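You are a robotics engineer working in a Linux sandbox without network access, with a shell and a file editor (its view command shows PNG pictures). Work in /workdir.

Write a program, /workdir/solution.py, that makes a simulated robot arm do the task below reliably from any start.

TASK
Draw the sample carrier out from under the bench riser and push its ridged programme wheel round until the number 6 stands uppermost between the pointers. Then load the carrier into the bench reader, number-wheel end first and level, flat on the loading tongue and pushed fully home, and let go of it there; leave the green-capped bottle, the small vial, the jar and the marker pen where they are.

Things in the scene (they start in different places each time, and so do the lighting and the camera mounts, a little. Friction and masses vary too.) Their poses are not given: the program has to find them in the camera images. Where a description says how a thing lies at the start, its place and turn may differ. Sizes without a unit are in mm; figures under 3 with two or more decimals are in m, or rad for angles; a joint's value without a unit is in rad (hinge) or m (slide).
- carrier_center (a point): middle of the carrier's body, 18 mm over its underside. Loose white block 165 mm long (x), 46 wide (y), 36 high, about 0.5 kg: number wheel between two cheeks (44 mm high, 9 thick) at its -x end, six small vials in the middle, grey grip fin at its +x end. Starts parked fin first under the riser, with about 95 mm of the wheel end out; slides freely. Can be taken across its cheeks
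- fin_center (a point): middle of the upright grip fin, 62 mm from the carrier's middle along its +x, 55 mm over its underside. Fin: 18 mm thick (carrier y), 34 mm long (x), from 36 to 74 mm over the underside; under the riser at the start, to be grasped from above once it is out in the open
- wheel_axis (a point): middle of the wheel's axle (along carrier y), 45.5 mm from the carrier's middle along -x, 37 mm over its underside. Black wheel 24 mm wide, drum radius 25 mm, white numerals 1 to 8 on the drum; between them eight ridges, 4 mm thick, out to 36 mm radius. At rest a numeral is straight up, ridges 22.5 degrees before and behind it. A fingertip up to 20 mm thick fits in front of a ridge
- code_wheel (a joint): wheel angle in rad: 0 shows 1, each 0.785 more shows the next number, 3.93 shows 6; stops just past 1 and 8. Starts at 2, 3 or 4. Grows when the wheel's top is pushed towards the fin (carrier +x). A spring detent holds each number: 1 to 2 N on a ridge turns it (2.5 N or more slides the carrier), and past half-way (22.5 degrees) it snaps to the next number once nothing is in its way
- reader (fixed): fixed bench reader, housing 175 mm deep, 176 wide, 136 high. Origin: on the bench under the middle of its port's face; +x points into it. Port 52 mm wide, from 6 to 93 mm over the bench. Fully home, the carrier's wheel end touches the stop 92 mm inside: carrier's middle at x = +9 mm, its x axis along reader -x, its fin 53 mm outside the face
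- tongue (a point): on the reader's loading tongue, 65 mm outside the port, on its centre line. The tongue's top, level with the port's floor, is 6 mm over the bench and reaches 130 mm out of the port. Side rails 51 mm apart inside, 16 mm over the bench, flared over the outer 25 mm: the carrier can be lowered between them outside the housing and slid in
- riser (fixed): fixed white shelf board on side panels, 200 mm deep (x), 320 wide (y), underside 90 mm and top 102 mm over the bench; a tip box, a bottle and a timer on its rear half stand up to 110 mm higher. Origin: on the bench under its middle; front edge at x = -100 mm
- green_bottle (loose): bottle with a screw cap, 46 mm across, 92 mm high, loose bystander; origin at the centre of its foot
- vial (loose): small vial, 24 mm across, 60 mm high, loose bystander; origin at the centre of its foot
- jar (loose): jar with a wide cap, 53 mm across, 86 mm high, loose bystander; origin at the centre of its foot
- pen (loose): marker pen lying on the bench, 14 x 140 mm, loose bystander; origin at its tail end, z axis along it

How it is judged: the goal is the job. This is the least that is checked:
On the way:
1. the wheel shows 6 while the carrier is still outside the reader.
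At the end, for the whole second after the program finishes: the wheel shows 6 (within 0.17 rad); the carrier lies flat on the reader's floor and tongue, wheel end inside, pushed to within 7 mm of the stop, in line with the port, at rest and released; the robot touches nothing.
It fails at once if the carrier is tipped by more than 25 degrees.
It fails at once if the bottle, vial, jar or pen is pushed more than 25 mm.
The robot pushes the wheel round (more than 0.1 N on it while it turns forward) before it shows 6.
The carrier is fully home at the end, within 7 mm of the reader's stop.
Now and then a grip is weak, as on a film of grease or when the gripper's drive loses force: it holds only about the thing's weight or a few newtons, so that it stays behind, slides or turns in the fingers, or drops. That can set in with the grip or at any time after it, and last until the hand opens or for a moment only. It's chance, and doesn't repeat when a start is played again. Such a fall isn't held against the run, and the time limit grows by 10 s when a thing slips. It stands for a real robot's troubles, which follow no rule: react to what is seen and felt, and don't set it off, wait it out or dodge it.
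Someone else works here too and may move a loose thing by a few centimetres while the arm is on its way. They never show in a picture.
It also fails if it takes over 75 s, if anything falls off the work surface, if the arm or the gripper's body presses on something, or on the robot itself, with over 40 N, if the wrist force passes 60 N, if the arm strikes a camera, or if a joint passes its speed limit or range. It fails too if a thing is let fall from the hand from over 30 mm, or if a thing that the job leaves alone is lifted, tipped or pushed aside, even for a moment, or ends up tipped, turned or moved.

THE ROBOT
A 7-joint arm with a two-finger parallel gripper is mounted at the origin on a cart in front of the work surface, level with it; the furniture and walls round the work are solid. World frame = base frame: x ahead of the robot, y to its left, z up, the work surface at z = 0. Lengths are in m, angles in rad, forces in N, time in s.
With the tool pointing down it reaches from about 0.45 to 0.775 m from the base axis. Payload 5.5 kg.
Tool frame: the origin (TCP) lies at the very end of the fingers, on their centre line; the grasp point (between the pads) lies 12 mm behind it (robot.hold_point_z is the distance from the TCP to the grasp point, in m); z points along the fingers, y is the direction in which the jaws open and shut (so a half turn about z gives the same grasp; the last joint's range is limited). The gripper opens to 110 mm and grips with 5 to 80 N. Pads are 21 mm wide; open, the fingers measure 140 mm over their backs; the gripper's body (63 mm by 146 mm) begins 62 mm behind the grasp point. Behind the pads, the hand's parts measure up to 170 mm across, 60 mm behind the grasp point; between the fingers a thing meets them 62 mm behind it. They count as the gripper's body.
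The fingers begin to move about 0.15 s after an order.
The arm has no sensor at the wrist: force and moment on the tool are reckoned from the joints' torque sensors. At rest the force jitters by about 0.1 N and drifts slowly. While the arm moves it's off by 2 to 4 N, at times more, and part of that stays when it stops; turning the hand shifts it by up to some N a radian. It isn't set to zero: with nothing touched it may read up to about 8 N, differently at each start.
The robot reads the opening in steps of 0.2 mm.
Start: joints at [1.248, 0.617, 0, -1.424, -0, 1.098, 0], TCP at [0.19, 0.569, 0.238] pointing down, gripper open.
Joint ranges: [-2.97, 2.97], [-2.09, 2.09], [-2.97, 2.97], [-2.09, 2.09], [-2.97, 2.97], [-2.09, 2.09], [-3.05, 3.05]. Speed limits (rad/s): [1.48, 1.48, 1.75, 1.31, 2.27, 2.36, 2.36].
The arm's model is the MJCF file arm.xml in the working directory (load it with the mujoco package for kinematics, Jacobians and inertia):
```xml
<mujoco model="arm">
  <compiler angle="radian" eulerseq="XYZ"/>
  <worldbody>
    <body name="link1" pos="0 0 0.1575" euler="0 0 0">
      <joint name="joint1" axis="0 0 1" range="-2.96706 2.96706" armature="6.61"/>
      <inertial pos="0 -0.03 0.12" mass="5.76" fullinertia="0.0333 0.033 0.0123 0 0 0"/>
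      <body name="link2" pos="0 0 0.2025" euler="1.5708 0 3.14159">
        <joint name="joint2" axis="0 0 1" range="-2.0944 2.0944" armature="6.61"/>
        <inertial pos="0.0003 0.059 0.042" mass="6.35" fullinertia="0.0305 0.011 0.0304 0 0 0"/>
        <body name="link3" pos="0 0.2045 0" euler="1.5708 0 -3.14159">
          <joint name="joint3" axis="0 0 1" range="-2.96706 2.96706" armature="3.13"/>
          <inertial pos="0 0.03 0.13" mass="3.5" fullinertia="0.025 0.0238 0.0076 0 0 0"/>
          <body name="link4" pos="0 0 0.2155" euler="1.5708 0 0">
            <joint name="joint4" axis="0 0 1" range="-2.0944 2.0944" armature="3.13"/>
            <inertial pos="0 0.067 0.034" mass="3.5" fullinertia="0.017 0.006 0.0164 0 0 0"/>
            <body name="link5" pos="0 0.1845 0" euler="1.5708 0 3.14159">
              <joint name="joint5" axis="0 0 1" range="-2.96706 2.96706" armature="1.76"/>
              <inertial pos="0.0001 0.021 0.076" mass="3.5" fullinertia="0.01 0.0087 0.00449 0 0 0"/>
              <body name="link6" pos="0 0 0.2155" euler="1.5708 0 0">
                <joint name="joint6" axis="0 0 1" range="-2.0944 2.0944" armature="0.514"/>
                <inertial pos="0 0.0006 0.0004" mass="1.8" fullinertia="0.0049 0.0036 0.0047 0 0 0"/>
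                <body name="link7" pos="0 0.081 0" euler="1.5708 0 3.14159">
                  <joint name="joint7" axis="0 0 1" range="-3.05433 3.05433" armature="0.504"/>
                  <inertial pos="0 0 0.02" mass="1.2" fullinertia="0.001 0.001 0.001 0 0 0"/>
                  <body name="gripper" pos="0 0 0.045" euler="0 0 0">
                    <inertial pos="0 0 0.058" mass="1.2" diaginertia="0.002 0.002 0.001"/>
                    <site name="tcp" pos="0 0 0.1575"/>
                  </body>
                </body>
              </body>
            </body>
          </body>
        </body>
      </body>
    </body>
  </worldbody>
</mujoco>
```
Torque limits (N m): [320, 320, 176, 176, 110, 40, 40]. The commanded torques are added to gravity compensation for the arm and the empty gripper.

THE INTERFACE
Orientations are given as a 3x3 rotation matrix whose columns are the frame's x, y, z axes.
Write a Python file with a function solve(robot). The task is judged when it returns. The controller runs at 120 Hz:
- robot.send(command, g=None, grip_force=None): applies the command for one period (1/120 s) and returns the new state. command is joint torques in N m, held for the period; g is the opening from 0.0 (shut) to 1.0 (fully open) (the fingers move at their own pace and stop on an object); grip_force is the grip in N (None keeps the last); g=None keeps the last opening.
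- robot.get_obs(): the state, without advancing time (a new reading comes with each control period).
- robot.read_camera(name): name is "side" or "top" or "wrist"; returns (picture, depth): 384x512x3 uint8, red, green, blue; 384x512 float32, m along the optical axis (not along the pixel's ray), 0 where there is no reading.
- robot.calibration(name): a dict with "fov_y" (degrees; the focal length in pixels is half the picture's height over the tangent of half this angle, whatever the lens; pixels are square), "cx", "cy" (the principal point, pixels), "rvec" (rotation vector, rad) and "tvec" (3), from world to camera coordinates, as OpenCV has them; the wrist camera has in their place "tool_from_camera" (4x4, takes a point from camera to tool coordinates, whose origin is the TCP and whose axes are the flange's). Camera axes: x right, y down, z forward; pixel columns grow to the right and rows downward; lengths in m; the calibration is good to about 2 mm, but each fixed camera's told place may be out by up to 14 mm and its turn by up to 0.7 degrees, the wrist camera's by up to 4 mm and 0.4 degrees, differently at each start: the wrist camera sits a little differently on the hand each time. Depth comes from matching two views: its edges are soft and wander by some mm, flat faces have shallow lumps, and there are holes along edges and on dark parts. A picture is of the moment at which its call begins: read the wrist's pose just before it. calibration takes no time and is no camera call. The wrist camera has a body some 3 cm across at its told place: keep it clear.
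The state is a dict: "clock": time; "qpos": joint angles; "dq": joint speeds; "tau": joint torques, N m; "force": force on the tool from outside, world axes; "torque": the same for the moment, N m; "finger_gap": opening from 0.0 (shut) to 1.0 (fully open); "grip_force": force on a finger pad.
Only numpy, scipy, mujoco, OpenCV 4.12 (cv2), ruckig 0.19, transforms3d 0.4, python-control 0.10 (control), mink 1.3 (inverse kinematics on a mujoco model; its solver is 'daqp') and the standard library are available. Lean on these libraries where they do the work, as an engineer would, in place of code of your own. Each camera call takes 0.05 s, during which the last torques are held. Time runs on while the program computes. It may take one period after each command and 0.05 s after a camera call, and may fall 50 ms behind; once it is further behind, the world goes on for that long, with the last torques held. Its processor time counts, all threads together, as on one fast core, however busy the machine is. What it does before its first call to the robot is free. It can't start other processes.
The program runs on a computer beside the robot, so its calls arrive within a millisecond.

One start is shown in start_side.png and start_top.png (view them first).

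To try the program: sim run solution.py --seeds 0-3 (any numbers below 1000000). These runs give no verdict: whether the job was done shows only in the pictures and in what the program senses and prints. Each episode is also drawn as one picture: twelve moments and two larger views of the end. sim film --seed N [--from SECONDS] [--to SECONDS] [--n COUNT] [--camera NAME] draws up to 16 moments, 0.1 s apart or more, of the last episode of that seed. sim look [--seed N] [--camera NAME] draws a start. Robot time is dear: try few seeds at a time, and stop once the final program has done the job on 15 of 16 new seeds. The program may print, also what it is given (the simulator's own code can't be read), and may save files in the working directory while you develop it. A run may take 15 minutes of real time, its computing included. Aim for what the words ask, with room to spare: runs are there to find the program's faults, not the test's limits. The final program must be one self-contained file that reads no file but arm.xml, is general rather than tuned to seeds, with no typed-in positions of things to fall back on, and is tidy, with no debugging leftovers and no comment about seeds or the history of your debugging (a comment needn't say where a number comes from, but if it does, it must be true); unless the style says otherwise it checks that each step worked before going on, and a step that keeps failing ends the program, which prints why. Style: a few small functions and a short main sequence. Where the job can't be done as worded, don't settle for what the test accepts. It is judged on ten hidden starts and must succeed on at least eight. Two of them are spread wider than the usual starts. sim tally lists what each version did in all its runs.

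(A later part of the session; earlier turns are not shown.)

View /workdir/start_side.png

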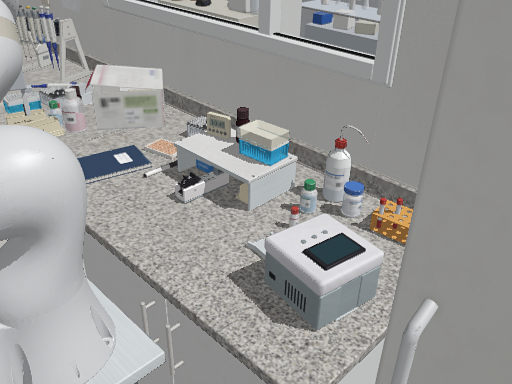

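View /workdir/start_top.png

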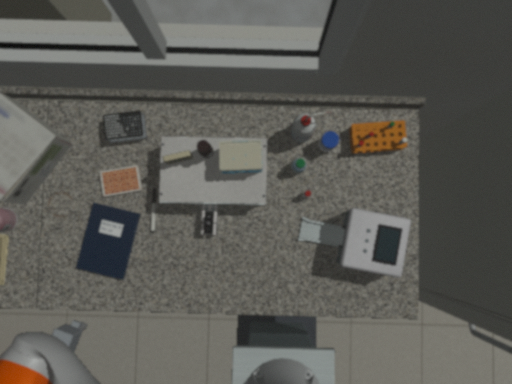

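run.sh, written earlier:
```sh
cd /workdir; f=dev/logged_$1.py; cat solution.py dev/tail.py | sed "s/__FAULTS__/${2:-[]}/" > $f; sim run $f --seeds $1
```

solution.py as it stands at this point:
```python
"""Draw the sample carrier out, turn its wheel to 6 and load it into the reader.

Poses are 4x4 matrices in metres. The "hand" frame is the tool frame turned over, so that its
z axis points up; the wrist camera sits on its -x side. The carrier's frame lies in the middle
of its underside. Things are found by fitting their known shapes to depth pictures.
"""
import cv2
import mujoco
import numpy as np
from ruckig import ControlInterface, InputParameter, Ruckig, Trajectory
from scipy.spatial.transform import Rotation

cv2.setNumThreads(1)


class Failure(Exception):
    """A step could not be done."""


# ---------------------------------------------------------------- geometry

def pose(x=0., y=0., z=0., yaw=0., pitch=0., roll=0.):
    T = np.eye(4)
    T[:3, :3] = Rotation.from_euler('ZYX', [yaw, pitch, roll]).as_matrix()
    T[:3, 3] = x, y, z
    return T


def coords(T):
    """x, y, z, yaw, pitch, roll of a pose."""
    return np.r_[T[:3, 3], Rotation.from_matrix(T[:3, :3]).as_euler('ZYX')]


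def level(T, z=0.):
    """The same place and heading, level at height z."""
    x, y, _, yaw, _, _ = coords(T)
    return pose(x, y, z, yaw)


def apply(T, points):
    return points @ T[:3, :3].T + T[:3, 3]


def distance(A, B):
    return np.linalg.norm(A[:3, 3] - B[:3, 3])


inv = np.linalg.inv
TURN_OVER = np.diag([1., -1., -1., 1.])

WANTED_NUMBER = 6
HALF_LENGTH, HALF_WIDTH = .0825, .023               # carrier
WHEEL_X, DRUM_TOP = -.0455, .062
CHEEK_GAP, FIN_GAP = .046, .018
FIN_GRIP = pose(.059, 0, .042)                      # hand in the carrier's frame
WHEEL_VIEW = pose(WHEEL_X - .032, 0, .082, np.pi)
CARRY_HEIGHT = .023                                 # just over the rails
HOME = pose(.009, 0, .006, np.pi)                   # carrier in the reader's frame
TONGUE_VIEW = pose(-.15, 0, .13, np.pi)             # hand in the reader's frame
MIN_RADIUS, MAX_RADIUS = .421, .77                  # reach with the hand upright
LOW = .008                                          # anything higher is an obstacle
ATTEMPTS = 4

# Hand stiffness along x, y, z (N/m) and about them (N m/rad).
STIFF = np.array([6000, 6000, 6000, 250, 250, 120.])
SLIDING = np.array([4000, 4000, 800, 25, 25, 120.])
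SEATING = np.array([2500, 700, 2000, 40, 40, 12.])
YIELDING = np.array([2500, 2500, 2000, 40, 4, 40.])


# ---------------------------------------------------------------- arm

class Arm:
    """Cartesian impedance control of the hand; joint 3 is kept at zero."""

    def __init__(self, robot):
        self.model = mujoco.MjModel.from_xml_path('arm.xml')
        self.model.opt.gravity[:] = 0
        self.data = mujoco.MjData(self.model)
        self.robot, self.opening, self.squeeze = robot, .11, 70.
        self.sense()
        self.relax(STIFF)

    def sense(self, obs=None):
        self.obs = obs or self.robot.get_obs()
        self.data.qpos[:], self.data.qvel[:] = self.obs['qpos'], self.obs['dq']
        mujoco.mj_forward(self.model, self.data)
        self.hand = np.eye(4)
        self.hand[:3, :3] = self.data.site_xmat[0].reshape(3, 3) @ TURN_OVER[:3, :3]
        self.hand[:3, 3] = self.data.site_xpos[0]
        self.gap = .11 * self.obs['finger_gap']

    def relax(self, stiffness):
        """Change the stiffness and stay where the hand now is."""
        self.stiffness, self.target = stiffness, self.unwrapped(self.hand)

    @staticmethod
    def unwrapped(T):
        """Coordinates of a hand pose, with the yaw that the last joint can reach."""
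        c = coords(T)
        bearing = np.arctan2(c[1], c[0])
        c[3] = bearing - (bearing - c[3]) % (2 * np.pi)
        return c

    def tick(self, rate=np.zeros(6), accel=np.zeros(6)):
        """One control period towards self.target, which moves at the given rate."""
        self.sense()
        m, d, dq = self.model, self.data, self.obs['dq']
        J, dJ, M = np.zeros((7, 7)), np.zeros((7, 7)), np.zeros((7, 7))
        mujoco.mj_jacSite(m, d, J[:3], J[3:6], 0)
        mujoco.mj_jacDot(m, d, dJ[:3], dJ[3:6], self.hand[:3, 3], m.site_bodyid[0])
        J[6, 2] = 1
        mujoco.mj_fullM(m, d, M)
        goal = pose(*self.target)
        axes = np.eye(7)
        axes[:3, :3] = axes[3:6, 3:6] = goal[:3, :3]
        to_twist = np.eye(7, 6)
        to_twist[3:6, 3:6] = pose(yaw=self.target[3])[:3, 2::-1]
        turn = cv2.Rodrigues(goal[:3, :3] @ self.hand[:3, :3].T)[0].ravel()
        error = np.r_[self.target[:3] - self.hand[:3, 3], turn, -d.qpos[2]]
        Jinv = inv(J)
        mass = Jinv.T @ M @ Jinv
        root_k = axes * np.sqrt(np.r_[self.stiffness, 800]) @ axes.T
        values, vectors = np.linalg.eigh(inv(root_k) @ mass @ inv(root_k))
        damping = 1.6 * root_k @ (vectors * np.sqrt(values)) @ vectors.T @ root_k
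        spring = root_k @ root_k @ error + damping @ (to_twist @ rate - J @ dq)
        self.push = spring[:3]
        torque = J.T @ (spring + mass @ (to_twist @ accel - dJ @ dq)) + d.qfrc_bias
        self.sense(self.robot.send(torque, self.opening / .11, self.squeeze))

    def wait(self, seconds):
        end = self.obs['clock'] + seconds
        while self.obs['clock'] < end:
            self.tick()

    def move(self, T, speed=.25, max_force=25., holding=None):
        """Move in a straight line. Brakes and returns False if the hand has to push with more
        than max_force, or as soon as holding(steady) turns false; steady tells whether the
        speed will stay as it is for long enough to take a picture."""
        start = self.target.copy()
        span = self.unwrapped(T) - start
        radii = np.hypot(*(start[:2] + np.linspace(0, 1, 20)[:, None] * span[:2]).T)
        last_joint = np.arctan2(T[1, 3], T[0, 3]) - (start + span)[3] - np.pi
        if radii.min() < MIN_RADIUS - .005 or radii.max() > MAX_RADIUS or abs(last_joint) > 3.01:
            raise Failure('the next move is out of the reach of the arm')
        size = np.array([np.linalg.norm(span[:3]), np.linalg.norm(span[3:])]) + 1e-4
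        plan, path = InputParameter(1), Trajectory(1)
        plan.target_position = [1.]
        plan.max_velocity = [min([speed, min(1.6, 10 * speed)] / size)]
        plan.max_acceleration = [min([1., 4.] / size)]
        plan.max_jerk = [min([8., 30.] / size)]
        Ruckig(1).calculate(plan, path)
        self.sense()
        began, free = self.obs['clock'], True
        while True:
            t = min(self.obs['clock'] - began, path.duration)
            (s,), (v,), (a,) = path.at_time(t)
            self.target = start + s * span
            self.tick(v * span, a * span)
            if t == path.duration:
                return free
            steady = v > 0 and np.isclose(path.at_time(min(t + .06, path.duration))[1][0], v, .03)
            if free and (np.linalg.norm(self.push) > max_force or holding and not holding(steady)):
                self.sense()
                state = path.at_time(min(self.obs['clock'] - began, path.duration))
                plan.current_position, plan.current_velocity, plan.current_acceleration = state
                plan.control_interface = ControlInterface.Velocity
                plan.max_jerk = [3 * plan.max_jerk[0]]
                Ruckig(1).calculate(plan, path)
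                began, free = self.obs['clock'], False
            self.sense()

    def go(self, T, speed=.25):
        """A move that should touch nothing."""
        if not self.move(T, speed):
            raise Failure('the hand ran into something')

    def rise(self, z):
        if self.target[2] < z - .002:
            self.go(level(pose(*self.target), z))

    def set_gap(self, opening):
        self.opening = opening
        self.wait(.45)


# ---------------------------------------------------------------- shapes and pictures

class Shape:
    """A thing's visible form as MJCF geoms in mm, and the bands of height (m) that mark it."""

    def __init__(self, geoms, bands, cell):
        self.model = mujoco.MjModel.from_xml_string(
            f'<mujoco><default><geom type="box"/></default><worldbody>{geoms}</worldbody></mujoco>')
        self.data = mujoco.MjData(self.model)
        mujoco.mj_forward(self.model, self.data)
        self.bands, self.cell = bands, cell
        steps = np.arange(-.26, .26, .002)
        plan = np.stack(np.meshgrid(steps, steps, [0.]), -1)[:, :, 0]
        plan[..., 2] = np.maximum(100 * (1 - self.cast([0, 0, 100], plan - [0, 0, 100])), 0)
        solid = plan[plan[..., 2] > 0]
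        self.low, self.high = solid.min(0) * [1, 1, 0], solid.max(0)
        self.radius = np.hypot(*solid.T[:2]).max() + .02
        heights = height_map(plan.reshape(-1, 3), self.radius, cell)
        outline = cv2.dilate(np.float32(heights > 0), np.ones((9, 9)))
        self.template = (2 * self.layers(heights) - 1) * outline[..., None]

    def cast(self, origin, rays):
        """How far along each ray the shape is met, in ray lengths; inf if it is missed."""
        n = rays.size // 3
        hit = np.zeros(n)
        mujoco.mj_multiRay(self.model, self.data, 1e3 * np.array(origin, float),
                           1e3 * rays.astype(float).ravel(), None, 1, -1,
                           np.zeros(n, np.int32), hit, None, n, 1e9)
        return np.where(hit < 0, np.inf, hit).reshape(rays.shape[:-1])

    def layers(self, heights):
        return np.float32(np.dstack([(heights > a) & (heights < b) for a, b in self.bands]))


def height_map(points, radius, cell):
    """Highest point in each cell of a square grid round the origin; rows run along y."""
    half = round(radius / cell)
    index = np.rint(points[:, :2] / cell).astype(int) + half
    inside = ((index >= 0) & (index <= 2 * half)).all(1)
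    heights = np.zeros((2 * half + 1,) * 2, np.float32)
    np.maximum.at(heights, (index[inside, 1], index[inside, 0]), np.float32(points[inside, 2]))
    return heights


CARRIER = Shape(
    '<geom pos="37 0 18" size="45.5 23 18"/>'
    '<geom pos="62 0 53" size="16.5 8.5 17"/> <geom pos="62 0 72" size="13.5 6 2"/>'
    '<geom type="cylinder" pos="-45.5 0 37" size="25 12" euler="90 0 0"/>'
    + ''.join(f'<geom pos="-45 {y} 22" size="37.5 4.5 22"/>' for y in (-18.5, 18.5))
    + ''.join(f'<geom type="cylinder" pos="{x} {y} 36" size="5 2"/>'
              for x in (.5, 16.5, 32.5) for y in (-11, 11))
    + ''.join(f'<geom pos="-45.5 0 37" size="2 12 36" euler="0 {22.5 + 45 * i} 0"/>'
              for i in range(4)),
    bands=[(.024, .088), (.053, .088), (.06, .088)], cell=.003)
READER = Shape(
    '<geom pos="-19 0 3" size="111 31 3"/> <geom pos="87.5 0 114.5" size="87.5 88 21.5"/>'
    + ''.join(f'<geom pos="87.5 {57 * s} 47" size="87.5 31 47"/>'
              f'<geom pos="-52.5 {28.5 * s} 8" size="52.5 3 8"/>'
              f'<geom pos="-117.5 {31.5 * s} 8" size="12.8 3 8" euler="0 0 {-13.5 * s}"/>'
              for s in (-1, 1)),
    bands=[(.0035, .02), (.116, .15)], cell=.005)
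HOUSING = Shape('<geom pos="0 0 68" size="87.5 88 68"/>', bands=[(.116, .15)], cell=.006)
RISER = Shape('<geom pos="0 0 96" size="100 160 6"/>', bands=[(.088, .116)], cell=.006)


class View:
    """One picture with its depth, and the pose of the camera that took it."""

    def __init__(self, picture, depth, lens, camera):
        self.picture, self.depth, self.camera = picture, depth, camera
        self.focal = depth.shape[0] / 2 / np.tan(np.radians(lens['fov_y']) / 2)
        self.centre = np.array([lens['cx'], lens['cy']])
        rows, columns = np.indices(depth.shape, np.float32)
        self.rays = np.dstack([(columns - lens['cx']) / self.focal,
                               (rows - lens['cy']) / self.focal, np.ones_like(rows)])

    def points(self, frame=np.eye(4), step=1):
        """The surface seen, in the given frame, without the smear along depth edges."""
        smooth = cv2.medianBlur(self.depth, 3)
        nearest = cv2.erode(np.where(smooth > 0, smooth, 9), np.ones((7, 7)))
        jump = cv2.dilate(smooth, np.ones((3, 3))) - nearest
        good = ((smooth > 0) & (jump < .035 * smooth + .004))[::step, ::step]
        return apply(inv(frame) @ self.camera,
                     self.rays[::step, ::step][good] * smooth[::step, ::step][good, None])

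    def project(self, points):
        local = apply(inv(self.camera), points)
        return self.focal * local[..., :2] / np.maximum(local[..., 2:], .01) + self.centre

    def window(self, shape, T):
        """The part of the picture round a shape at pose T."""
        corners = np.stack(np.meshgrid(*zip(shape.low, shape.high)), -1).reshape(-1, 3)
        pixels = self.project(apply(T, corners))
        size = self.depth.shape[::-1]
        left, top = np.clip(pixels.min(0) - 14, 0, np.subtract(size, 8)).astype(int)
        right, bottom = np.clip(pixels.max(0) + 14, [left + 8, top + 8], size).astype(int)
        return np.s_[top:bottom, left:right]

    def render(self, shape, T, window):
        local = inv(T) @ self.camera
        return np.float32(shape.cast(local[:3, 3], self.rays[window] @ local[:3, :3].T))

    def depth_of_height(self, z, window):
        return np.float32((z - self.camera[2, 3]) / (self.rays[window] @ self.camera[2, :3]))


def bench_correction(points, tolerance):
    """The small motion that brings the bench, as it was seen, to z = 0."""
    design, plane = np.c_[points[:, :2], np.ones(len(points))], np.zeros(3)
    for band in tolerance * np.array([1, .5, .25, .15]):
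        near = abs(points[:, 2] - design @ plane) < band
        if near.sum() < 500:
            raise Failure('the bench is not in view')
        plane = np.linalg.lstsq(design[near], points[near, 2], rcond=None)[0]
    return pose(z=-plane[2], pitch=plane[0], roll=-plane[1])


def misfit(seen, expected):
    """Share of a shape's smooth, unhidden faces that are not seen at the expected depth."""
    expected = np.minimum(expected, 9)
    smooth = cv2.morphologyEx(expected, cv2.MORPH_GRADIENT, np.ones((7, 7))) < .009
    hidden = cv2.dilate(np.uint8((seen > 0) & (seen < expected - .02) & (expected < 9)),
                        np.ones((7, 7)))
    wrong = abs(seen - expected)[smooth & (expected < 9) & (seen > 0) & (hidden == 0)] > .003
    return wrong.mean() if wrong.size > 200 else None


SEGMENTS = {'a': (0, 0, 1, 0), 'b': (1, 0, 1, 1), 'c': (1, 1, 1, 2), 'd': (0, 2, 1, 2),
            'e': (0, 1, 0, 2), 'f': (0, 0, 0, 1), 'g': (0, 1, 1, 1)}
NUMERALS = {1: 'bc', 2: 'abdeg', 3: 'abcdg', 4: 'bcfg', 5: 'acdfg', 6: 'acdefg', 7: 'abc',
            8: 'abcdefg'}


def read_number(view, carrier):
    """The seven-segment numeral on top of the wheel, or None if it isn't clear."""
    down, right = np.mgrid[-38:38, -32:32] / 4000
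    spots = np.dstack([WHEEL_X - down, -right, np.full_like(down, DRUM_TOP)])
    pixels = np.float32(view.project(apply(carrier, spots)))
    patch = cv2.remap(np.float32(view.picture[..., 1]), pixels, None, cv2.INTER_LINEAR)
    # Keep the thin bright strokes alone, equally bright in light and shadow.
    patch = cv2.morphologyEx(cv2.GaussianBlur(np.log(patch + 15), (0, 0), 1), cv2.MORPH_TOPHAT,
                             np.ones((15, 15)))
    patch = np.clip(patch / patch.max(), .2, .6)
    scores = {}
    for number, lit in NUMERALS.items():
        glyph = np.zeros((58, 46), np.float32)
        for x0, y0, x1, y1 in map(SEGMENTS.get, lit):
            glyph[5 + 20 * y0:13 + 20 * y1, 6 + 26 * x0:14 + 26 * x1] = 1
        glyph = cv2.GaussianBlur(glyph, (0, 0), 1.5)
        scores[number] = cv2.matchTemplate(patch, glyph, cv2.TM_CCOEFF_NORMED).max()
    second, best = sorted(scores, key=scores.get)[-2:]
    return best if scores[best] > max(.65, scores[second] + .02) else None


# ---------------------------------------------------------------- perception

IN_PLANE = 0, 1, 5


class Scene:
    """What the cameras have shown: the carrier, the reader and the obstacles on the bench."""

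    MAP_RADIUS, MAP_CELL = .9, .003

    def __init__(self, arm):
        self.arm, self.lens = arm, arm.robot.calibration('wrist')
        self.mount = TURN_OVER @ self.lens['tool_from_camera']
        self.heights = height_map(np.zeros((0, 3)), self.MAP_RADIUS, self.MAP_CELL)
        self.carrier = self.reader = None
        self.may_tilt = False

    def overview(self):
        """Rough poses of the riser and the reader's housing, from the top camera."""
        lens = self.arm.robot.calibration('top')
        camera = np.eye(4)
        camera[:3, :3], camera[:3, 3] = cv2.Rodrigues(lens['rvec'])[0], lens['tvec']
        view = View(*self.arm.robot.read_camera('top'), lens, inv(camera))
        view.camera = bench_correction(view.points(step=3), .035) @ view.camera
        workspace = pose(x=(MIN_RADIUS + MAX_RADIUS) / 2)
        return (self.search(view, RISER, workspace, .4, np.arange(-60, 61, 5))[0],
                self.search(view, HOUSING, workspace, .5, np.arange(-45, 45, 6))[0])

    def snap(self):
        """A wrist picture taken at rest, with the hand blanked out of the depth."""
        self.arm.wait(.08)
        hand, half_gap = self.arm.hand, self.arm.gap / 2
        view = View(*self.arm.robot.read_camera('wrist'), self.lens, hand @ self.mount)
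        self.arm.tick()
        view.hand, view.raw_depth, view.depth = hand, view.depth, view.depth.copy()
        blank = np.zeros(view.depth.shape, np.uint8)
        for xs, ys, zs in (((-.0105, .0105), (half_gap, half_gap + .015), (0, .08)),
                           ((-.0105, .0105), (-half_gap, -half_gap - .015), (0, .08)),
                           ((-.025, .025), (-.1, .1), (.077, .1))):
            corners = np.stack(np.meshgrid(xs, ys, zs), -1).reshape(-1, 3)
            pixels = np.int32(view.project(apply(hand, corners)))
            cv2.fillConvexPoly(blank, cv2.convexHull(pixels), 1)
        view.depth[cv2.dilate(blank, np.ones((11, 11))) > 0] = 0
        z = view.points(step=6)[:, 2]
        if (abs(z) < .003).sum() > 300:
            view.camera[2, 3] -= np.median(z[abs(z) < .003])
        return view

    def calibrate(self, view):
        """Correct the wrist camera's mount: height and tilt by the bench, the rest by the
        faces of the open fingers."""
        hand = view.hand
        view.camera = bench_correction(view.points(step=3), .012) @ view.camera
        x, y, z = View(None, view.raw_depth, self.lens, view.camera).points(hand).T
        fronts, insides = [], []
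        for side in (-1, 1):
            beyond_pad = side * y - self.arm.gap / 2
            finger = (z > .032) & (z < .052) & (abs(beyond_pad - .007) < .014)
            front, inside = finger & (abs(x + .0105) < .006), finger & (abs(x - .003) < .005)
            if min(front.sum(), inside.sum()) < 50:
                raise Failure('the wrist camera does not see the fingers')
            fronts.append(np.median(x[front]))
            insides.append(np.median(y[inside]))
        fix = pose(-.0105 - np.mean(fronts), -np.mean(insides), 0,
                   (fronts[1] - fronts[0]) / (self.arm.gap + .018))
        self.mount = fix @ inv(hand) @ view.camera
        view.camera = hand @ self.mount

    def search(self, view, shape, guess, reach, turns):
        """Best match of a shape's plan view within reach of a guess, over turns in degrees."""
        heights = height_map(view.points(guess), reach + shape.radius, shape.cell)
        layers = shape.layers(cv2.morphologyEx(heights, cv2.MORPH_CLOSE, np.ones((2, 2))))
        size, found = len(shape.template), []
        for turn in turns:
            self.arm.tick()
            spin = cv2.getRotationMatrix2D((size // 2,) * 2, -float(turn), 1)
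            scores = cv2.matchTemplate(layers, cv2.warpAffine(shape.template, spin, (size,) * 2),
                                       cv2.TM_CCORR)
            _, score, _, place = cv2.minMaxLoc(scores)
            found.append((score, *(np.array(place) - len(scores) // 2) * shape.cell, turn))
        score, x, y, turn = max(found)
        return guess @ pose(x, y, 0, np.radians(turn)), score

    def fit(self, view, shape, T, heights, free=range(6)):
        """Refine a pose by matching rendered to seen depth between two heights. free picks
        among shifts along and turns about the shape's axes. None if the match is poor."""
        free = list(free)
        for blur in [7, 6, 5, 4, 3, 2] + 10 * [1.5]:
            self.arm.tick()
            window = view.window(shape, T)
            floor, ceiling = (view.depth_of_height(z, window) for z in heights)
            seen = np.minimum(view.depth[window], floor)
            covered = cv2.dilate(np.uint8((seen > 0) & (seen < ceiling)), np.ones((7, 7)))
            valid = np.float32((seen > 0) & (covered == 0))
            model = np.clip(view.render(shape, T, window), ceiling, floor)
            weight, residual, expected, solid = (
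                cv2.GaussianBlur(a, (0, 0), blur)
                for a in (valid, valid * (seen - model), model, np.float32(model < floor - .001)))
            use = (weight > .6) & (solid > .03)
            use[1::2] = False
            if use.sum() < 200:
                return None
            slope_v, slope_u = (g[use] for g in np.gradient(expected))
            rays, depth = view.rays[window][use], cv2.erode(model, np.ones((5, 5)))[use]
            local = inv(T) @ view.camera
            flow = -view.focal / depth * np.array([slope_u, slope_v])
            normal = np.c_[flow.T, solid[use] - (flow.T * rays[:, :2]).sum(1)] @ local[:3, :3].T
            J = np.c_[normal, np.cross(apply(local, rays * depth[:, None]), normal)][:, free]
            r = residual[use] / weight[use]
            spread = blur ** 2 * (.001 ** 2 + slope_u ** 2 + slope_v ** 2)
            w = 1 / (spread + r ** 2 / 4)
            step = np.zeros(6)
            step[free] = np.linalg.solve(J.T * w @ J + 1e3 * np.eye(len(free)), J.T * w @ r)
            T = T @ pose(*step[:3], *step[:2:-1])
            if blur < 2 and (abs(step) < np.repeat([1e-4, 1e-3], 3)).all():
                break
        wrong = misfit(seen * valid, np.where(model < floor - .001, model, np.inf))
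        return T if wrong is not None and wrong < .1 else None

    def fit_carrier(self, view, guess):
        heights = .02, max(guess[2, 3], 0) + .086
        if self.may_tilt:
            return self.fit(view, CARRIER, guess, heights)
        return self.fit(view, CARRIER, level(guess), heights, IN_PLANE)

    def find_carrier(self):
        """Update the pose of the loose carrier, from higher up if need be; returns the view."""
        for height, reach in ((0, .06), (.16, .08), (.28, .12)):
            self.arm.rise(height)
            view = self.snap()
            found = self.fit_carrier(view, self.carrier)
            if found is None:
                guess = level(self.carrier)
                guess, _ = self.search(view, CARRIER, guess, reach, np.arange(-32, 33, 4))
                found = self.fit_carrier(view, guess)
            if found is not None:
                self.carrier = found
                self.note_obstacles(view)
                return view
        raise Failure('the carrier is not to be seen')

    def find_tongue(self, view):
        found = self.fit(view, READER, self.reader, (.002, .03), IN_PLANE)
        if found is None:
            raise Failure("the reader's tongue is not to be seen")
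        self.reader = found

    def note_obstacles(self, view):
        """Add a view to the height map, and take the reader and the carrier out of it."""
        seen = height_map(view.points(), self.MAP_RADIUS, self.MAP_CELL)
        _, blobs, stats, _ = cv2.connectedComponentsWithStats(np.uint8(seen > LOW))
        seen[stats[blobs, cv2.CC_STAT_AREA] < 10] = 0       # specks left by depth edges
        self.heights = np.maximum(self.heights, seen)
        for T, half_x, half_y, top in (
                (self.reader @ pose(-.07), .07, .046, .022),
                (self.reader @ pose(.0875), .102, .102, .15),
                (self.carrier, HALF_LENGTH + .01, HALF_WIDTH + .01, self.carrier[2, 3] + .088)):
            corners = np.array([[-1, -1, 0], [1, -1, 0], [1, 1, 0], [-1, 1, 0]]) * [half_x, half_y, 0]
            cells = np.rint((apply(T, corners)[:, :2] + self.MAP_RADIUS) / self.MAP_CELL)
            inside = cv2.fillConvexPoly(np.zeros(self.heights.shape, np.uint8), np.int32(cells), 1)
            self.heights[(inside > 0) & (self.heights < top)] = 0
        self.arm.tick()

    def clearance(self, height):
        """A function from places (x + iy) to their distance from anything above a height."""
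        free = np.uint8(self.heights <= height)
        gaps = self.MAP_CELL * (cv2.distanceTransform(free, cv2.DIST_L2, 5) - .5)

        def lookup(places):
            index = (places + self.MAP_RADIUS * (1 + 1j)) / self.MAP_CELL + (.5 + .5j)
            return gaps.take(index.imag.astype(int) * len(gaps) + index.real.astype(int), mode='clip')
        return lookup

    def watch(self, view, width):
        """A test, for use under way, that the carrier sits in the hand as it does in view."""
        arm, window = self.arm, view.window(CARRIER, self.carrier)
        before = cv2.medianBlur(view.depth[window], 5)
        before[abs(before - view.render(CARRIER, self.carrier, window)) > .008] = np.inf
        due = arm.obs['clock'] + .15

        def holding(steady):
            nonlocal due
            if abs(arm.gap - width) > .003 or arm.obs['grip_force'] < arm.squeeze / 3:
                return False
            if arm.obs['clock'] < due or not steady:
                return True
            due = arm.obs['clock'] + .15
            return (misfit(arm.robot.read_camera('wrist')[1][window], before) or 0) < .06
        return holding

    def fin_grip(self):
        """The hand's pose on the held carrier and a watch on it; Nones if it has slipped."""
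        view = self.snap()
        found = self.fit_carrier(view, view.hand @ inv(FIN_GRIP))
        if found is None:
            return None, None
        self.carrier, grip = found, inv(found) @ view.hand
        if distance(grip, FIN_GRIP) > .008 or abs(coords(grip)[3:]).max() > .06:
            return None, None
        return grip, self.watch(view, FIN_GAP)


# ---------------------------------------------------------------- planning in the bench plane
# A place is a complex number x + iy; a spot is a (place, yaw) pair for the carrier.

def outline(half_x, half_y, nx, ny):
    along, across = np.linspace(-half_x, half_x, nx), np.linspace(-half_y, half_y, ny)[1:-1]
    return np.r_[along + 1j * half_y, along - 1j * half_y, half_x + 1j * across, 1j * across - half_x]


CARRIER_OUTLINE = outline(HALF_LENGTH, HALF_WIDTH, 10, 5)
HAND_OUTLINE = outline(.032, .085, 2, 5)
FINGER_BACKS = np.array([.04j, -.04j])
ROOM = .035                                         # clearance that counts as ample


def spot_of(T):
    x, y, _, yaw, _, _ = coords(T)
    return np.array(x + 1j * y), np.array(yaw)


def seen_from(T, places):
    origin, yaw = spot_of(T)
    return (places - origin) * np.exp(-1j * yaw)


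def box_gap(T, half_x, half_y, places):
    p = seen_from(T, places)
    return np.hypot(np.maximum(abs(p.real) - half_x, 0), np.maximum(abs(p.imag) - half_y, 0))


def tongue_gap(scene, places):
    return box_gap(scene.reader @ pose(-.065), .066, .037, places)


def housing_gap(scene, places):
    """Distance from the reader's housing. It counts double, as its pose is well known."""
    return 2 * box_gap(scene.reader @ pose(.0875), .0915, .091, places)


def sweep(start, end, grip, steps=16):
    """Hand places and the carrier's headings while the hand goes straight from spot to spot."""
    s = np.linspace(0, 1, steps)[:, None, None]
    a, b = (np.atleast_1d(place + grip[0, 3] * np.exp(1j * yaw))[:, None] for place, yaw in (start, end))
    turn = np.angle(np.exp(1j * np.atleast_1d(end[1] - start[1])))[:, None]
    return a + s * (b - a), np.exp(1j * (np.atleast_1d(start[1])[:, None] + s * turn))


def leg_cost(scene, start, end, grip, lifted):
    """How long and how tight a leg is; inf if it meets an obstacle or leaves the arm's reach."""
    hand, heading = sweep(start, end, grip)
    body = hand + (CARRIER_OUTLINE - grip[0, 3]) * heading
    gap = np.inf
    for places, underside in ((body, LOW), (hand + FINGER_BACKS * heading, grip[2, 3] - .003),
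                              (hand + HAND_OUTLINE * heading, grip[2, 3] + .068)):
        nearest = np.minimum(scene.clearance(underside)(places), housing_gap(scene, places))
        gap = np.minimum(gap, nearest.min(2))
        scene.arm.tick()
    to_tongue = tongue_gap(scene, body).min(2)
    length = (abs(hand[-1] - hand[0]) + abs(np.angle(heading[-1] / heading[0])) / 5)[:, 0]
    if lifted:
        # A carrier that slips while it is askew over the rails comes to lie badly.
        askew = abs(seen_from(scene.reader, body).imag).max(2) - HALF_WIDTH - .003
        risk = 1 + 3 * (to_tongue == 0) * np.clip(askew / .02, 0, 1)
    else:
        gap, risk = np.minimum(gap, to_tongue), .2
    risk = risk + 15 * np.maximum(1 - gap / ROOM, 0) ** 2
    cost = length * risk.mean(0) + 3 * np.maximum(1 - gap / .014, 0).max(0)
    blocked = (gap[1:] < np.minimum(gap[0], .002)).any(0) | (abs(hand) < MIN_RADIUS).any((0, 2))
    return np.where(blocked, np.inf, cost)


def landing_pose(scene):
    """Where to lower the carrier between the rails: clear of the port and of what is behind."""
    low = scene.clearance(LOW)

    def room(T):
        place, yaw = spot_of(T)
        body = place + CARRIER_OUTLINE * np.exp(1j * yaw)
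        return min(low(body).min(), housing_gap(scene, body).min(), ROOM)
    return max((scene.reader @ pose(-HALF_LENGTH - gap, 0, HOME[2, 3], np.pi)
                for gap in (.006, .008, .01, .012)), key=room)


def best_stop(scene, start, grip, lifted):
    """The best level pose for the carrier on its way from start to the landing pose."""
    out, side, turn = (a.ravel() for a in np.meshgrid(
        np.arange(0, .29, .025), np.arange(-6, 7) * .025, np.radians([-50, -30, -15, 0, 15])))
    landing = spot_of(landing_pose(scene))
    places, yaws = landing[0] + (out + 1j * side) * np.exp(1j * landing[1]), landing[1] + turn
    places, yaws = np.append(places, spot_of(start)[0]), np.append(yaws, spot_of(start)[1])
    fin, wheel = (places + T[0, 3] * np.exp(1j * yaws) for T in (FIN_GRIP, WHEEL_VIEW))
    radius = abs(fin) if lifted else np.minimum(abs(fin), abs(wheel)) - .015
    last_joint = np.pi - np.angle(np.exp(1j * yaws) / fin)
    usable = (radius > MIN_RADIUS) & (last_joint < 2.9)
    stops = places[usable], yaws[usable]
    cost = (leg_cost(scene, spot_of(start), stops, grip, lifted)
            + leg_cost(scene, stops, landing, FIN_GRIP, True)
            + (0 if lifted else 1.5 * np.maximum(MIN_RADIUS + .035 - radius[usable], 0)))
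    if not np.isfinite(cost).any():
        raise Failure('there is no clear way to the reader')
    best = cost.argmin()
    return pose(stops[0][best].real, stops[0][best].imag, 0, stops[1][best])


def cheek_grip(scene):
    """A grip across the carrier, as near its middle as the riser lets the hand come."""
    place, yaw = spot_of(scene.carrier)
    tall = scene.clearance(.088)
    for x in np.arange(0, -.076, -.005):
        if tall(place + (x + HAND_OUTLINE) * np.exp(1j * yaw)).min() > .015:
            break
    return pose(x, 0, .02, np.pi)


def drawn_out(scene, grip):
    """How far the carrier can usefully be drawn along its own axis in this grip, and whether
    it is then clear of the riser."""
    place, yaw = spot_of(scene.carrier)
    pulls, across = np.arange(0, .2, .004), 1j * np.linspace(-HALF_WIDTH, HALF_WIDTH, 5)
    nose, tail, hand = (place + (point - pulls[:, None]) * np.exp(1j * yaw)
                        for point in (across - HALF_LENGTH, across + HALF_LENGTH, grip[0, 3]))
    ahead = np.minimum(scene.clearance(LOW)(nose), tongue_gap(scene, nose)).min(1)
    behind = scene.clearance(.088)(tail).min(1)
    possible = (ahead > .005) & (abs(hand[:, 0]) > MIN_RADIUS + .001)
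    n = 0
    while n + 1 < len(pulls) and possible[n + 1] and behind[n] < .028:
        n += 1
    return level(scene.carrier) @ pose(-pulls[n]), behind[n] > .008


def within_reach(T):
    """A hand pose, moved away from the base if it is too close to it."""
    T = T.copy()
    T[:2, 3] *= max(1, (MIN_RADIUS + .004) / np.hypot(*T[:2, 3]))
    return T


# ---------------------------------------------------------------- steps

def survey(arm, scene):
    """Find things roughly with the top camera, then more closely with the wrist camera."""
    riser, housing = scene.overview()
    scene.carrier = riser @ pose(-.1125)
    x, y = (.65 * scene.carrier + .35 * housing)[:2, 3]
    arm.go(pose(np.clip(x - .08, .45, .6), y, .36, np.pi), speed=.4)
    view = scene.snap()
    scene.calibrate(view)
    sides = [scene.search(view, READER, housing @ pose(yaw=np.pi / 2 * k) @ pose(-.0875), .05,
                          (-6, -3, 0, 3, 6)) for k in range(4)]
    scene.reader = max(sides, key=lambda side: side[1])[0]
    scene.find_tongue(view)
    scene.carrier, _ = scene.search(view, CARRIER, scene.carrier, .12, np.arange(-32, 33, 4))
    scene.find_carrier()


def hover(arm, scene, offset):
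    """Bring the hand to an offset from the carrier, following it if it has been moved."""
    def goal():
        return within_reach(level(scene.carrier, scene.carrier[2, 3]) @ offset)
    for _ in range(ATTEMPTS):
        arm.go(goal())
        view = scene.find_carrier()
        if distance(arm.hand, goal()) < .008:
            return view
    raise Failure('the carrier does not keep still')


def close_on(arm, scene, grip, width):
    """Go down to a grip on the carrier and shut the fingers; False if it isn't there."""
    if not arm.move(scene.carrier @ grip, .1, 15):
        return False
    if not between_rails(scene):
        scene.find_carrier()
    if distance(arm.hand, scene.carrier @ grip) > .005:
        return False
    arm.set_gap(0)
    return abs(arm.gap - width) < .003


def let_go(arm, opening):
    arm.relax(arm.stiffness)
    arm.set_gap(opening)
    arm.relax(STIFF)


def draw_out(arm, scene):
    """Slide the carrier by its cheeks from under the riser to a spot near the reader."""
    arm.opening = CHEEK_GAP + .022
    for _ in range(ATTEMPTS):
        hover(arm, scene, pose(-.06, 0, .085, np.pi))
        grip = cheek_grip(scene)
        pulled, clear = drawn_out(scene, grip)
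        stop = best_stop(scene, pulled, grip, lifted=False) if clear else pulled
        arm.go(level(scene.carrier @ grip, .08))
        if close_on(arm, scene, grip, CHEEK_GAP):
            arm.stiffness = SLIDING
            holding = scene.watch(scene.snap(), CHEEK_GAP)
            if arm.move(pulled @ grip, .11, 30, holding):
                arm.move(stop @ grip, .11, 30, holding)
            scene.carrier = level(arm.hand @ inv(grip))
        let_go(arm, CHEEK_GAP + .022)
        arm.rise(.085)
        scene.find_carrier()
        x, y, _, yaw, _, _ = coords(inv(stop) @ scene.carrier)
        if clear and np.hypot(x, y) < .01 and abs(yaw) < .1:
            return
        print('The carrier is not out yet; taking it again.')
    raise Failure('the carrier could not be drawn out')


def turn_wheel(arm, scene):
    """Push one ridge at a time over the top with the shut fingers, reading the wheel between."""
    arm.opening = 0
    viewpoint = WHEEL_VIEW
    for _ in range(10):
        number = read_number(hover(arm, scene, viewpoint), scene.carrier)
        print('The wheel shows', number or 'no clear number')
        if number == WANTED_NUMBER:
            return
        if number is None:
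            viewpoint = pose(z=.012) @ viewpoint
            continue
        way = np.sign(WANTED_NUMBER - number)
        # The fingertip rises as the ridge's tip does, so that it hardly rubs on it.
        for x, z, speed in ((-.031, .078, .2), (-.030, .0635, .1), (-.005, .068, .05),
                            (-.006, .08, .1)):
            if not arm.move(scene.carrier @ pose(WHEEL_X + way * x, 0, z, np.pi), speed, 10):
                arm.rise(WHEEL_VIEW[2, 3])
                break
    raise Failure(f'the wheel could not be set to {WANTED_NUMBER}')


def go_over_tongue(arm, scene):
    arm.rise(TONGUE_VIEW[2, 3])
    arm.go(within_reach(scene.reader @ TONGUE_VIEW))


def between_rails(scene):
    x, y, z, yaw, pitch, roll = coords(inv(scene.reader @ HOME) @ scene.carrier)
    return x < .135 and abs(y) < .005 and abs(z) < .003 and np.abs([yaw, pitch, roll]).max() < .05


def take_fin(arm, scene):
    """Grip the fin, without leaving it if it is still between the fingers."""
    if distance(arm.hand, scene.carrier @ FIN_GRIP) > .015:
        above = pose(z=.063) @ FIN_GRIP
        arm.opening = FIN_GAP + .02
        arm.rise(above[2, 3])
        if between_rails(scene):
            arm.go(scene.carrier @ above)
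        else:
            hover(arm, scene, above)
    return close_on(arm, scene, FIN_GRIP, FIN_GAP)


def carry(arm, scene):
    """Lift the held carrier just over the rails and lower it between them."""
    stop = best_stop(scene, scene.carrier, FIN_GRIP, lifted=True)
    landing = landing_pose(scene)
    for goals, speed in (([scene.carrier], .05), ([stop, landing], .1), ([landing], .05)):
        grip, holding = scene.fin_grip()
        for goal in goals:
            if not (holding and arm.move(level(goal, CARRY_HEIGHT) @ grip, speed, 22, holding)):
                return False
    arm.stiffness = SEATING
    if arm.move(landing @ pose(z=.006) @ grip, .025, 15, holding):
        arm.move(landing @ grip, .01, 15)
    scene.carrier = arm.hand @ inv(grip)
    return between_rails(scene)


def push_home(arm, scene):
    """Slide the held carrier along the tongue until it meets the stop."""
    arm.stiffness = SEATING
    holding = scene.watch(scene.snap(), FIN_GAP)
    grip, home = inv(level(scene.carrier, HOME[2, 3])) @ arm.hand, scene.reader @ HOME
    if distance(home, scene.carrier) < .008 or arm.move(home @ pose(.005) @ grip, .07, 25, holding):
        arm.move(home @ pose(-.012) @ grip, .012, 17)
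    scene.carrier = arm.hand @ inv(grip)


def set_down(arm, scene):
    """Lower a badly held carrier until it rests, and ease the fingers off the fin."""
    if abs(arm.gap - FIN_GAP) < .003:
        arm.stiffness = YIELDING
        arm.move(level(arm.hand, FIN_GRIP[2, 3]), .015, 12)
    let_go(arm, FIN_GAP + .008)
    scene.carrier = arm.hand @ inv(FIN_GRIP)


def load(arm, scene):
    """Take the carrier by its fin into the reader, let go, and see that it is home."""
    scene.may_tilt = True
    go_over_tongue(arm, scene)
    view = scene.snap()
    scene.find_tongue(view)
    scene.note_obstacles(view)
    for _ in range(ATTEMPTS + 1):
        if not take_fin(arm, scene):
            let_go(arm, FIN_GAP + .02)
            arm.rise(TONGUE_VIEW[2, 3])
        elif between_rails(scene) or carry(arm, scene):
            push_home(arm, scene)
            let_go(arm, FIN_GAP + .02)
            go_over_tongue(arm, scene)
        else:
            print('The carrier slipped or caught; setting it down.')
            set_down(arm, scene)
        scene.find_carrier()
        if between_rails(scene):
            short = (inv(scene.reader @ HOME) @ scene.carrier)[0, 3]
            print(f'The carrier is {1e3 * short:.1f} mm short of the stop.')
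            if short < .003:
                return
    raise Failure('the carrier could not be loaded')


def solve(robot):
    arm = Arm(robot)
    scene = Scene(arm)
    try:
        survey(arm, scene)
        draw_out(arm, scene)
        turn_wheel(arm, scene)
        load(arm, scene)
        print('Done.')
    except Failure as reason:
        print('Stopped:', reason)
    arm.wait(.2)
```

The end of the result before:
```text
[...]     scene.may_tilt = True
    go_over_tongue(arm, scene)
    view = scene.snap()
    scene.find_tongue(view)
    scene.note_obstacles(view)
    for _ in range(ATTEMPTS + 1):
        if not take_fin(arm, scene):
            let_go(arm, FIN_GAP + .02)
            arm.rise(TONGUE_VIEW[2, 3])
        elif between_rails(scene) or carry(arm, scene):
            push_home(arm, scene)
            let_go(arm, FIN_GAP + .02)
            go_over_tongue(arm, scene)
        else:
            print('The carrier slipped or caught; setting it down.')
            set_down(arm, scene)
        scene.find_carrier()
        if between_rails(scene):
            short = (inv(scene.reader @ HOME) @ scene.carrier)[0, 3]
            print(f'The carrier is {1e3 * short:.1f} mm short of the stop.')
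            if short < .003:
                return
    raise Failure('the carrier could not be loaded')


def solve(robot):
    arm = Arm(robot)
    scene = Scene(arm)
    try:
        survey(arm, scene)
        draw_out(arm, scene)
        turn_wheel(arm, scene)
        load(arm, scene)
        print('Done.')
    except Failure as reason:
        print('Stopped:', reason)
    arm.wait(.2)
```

```bash
cd /workdir; python - <<'E'
exec(open('dev/ed.py').read())
rep('''    x, y = (.65 * scene.carrier + .35 * housing)[:2, 3]
    arm.go(pose(np.clip(x - .08, .45, .6), y, .36, np.pi), speed=.4)
''','''    x = np.clip(max(scene.carrier[0, 3], housing[0, 3]) - .11, MIN_RADIUS + .03, MAX_RADIUS - .17)
    y = .65 * scene.carrier[1, 3] + .35 * housing[1, 3]
    arm.go(pose(x, y, .36, np.pi), speed=.4)
''')
rep("    scene.carrier = riser @ pose(-.1125)\n","    scene.carrier = riser @ pose(-.1125)        # where to search: the riser's front edge\n")
rep("arm.move(scene.carrier @ grip, .1, 15)","arm.move(scene.carrier @ grip, .06, 15)")
rep("(-.030, .0635, .1)","(-.030, .0635, .06)")
rep("    return level(scene.carrier) @ pose(-pulls[n]), behind[n] > .008\n","""    can_grip_further = grip[0, 3] < -.01
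    return level(scene.carrier) @ pose(-pulls[n]), behind[n] > (.015 if can_grip_further else .003)
""")
rep('''    return np.r_[along + 1j * half_y, along - 1j * half_y, half_x + 1j * across, 1j * across - half_x]
''','''    half = np.r_[along + 1j * half_y, half_x + 1j * across]
    return np.r_[half, -half]
''')
rep('''    a, b = (np.atleast_1d(place + grip[0, 3] * np.exp(1j * yaw))[:, None] for place, yaw in (start, end))
''','''    a, b = (np.atleast_1d(place + grip[0, 3] * np.exp(1j * yaw))[:, None]
            for place, yaw in (start, end))
''')
rep('''            return gaps.take(index.imag.astype(int) * len(gaps) + index.real.astype(int), mode='clip')
''','''            row, column = index.imag.astype(int), index.real.astype(int)
            return gaps.take(row * len(gaps) + column, mode='clip')
''')
rep('''    """One picture with its depth, and the pose of the camera that took it."""

    def __init__(self, picture, depth, lens, camera):
        self.picture, self.depth, self.camera = picture, depth, camera
''','''    """One picture with its depth, and the poses of the camera and the hand when it was taken."""

    def __init__(self, picture, depth, lens, camera, hand=None):
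        self.picture, self.camera, self.hand = picture, camera, hand
        self.raw_depth, self.depth = depth, depth.copy()
''')
rep("self.lens, hand @ self.mount)","self.lens, hand @ self.mount, hand)")
rep("        view.hand, view.raw_depth, view.depth = hand, view.depth, view.depth.copy()\n","")
rep('''with the hand blanked out of the depth."""''','''with the hand blanked out and the bench at z = 0."""''')
rep('''    def sense(self, obs=None):
        self.obs = obs or self.robot.get_obs()''','''    def sense(self):
        self.obs = self.robot.get_obs()''')
rep("        self.sense(self.robot.send(torque, self.opening / .11, self.squeeze))","        self.robot.send(torque, self.opening / FULL_GAP, self.squeeze)\n        self.sense()")
rep("robot, .11, 70.","robot, FULL_GAP, 70."); rep("self.gap = .11 *","self.gap = FULL_GAP *")
rep("CHEEK_GAP, FIN_GAP = .046, .018","FULL_GAP, CHEEK_GAP, FIN_GAP = .11, .046, .018")
rep("                began, free = self.obs['clock'], False\n            self.sense()\n","                began, free = self.obs['clock'], False\n            self.sense()\n")
rep("        outline = cv2.dilate(np.float32(heights > 0), np.ones((9, 9)))\n        self.template = (2 * self.layers(heights) - 1) * outline[..., None]","        with_margin = cv2.dilate(np.float32(heights > 0), np.ones((9, 9)))\n        self.template = (2 * self.layers(heights) - 1) * with_margin[..., None]")
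save()
E
sed -n '/^def read_number/,/    def clearance/p' solution.py; awk 'length>100{print FILENAME": "FNR": "length}' solution.py
sed -i 's/^_ls=solve/_ls=solve\nfor F in list(FAULTS):\n    if F[0]=="radius": MIN_RADIUS=F[1]; FAULTS.remove(F)/' dev/tail.py
bash dev/run.sh 17 "[('radius',.436),('carry',0.0,'weak',99),('carry',6.5,'weak',.3)]" > o30 &
bash dev/run.sh 32 "[('close_on',2.3,46.8,99),('turn_wheel','move',(.01,.03,0,.15)),('carry',2.3,'weak',.3)]" > o31 & wait; cat o30 o31
```

```text
def read_number(view, carrier):
    """The seven-segment numeral on top of the wheel, or None if it isn't clear."""
    down, right = np.mgrid[-38:38, -32:32] / 4000
    spots = np.dstack([WHEEL_X - down, -right, np.full_like(down, DRUM_TOP)])
    pixels = np.float32(view.project(apply(carrier, spots)))
    patch = cv2.remap(np.float32(view.picture[..., 1]), pixels, None, cv2.INTER_LINEAR)
    # Keep the thin bright strokes alone, equally bright in light and shadow.
    patch = cv2.morphologyEx(cv2.GaussianBlur(np.log(patch + 15), (0, 0), 1), cv2.MORPH_TOPHAT,
                             np.ones((15, 15)))
    patch = np.clip(patch / patch.max(), .2, .6)
    scores = {}
    for number, lit in NUMERALS.items():
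        glyph = np.zeros((58, 46), np.float32)
        for x0, y0, x1, y1 in map(SEGMENTS.get, lit):
            glyph[5 + 20 * y0:13 + 20 * y1, 6 + 26 * x0:14 + 26 * x1] = 1
        glyph = cv2.GaussianBlur(glyph, (0, 0), 1.5)
        scores[number] = cv2.matchTemplate(patch, glyph, cv2.TM_CCOEFF_NORMED).max()
    second, best = sorted(scores, key=scores.get)[-2:]
    return best if scores[best] > max(.65, scores[second] + .02) else None


# ---------------------------------------------------------------- perception

IN_PLANE = 0, 1, 5


class Scene:
    """What the cameras have shown: the carrier, the reader and the obstacles on the bench."""

    MAP_RADIUS, MAP_CELL = .9, .003

    def __init__(self, arm):
        self.arm, self.lens = arm, arm.robot.calibration('wrist')
        self.mount = TURN_OVER @ self.lens['tool_from_camera']
        self.heights = height_map(np.zeros((0, 3)), self.MAP_RADIUS, self.MAP_CELL)
        self.carrier = self.reader = None
        self.may_tilt = False

    def overview(self):
        """Rough poses of the riser and the reader's housing, from the top camera."""
        lens = self.arm.robot.calibration('top')
        camera = np.eye(4)
        camera[:3, :3], camera[:3, 3] = cv2.Rodrigues(lens['rvec'])[0], lens['tvec']
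        view = View(*self.arm.robot.read_camera('top'), lens, inv(camera))
        view.camera = bench_correction(view.points(step=3), .035) @ view.camera
        workspace = pose(x=(MIN_RADIUS + MAX_RADIUS) / 2)
        return (self.search(view, RISER, workspace, .4, np.arange(-60, 61, 5))[0],
                self.search(view, HOUSING, workspace, .5, np.arange(-45, 45, 6))[0])

    def snap(self):
        """A wrist picture taken at rest, with the hand blanked out and the bench at z = 0."""
        self.arm.wait(.08)
        hand, half_gap = self.arm.hand, self.arm.gap / 2
        view = View(*self.arm.robot.read_camera('wrist'), self.lens, hand @ self.mount, hand)
        self.arm.tick()
        blank = np.zeros(view.depth.shape, np.uint8)
        for xs, ys, zs in (((-.0105, .0105), (half_gap, half_gap + .015), (0, .08)),
                           ((-.0105, .0105), (-half_gap, -half_gap - .015), (0, .08)),
                           ((-.025, .025), (-.1, .1), (.077, .1))):
            corners = np.stack(np.meshgrid(xs, ys, zs), -1).reshape(-1, 3)
            pixels = np.int32(view.project(apply(hand, corners)))
            cv2.fillConvexPoly(blank, cv2.convexHull(pixels), 1)
        view.depth[cv2.dilate(blank, np.ones((11, 11))) > 0] = 0
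        z = view.points(step=6)[:, 2]
        if (abs(z) < .003).sum() > 300:
            view.camera[2, 3] -= np.median(z[abs(z) < .003])
        return view

    def calibrate(self, view):
        """Correct the wrist camera's mount: height and tilt by the bench, the rest by the
        faces of the open fingers."""
        hand = view.hand
        view.camera = bench_correction(view.points(step=3), .012) @ view.camera
        x, y, z = View(None, view.raw_depth, self.lens, view.camera).points(hand).T
        fronts, insides = [], []
        for side in (-1, 1):
            beyond_pad = side * y - self.arm.gap / 2
            finger = (z > .032) & (z < .052) & (abs(beyond_pad - .007) < .014)
            front, inside = finger & (abs(x + .0105) < .006), finger & (abs(x - .003) < .005)
            if min(front.sum(), inside.sum()) < 50:
                raise Failure('the wrist camera does not see the fingers')
            fronts.append(np.median(x[front]))
            insides.append(np.median(y[inside]))
        fix = pose(-.0105 - np.mean(fronts), -np.mean(insides), 0,
                   (fronts[1] - fronts[0]) / (self.arm.gap + .018))
        self.mount = fix @ inv(hand) @ view.camera
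        view.camera = hand @ self.mount

    def search(self, view, shape, guess, reach, turns):
        """Best match of a shape's plan view within reach of a guess, over turns in degrees."""
        heights = height_map(view.points(guess), reach + shape.radius, shape.cell)
        layers = shape.layers(cv2.morphologyEx(heights, cv2.MORPH_CLOSE, np.ones((2, 2))))
        size, found = len(shape.template), []
        for turn in turns:
            self.arm.tick()
            spin = cv2.getRotationMatrix2D((size // 2,) * 2, -float(turn), 1)
            scores = cv2.matchTemplate(layers, cv2.warpAffine(shape.template, spin, (size,) * 2),
                                       cv2.TM_CCORR)
            _, score, _, place = cv2.minMaxLoc(scores)
            found.append((score, *(np.array(place) - len(scores) // 2) * shape.cell, turn))
        score, x, y, turn = max(found)
        return guess @ pose(x, y, 0, np.radians(turn)), score

    def fit(self, view, shape, T, heights, free=range(6)):
        """Refine a pose by matching rendered to seen depth between two heights. free picks
        among shifts along and turns about the shape's axes. None if the match is poor."""
        free = list(free)
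        for blur in [7, 6, 5, 4, 3, 2] + 10 * [1.5]:
            self.arm.tick()
            window = view.window(shape, T)
            floor, ceiling = (view.depth_of_height(z, window) for z in heights)
            seen = np.minimum(view.depth[window], floor)
            covered = cv2.dilate(np.uint8((seen > 0) & (seen < ceiling)), np.ones((7, 7)))
            valid = np.float32((seen > 0) & (covered == 0))
            model = np.clip(view.render(shape, T, window), ceiling, floor)
            weight, residual, expected, solid = (
                cv2.GaussianBlur(a, (0, 0), blur)
                for a in (valid, valid * (seen - model), model, np.float32(model < floor - .001)))
            use = (weight > .6) & (solid > .03)
            use[1::2] = False
            if use.sum() < 200:
                return None
            slope_v, slope_u = (g[use] for g in np.gradient(expected))
            rays, depth = view.rays[window][use], cv2.erode(model, np.ones((5, 5)))[use]
            local = inv(T) @ view.camera
            flow = -view.focal / depth * np.array([slope_u, slope_v])
            normal = np.c_[flow.T, solid[use] - (flow.T * rays[:, :2]).sum(1)] @ local[:3, :3].T
            J = np.c_[normal, np.cross(apply(local, rays * depth[:, None]), normal)][:, free]
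            r = residual[use] / weight[use]
            spread = blur ** 2 * (.001 ** 2 + slope_u ** 2 + slope_v ** 2)
            w = 1 / (spread + r ** 2 / 4)
            step = np.zeros(6)
            step[free] = np.linalg.solve(J.T * w @ J + 1e3 * np.eye(len(free)), J.T * w @ r)
            T = T @ pose(*step[:3], *step[:2:-1])
            if blur < 2 and (abs(step) < np.repeat([1e-4, 1e-3], 3)).all():
                break
        wrong = misfit(seen * valid, np.where(model < floor - .001, model, np.inf))
        return T if wrong is not None and wrong < .1 else None

    def fit_carrier(self, view, guess):
        heights = .02, max(guess[2, 3], 0) + .086
        if self.may_tilt:
            return self.fit(view, CARRIER, guess, heights)
        return self.fit(view, CARRIER, level(guess), heights, IN_PLANE)

    def find_carrier(self):
        """Update the pose of the loose carrier, from higher up if need be; returns the view."""
        for height, reach in ((0, .06), (.16, .08), (.28, .12)):
            self.arm.rise(height)
            view = self.snap()
            found = self.fit_carrier(view, self.carrier)
            if found is None:
                guess = level(self.carrier)
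                guess, _ = self.search(view, CARRIER, guess, reach, np.arange(-32, 33, 4))
                found = self.fit_carrier(view, guess)
            if found is not None:
                self.carrier = found
                self.note_obstacles(view)
                return view
        raise Failure('the carrier is not to be seen')

    def find_tongue(self, view):
        found = self.fit(view, READER, self.reader, (.002, .03), IN_PLANE)
        if found is None:
            raise Failure("the reader's tongue is not to be seen")
        self.reader = found

    def note_obstacles(self, view):
        """Add a view to the height map, and take the reader and the carrier out of it."""
        seen = height_map(view.points(), self.MAP_RADIUS, self.MAP_CELL)
        _, blobs, stats, _ = cv2.connectedComponentsWithStats(np.uint8(seen > LOW))
        seen[stats[blobs, cv2.CC_STAT_AREA] < 10] = 0       # specks left by depth edges
        self.heights = np.maximum(self.heights, seen)
        for T, half_x, half_y, top in (
                (self.reader @ pose(-.07), .07, .046, .022),
                (self.reader @ pose(.0875), .102, .102, .15),
                (self.carrier, HALF_LENGTH + .01, HALF_WIDTH + .01, self.carrier[2, 3] + .088)):
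            corners = np.array([[-1, -1, 0], [1, -1, 0], [1, 1, 0], [-1, 1, 0]]) * [half_x, half_y, 0]
            cells = np.rint((apply(T, corners)[:, :2] + self.MAP_RADIUS) / self.MAP_CELL)
            inside = cv2.fillConvexPoly(np.zeros(self.heights.shape, np.uint8), np.int32(cells), 1)
            self.heights[(inside > 0) & (self.heights < top)] = 0
        self.arm.tick()

    def clearance(self, height):
solution.py: 499: 102
seed 17: ran (49.78 s, 0.96 s of it while the program computed)
  peaks (forces smoothed over 0.04 s; joint_speed as a share of its limit): {'wrist_N': 17.31, 'joint_speed': 0.67}
  printed:
    The carrier is not out yet; taking it again.
    The wheel shows 4
    The wheel shows 5
    The wheel shows 6
    The carrier slipped or caught; setting it down.
    The carrier slipped or caught; setting it down.
    The carrier slipped or caught; setting it down.
    The carrier is -0.6 mm short of the stop.
    Done.
    data/run_22582255 t=48.5
seed 17 drawn, picture: /workdir/pics/film_15_17.png
1 run
seed 32: ran (42.43 s, 0.48 s of it while the program computed)
  peaks (forces smoothed over 0.04 s; joint_speed as a share of its limit): {'wrist_N': 11.95, 'joint_speed': 0.72}
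  printed:
    The carrier is not out yet; taking it again.
    The wheel shows 3
    The wheel shows 4
    The wheel shows 5
    The wheel shows 6
    The carrier slipped or caught; setting it down.
    Stopped: the carrier is not to be seen
    data/run_22582079 t=41.1
seed 32 drawn, picture: /workdir/pics/film_16_32.png
1 run
```

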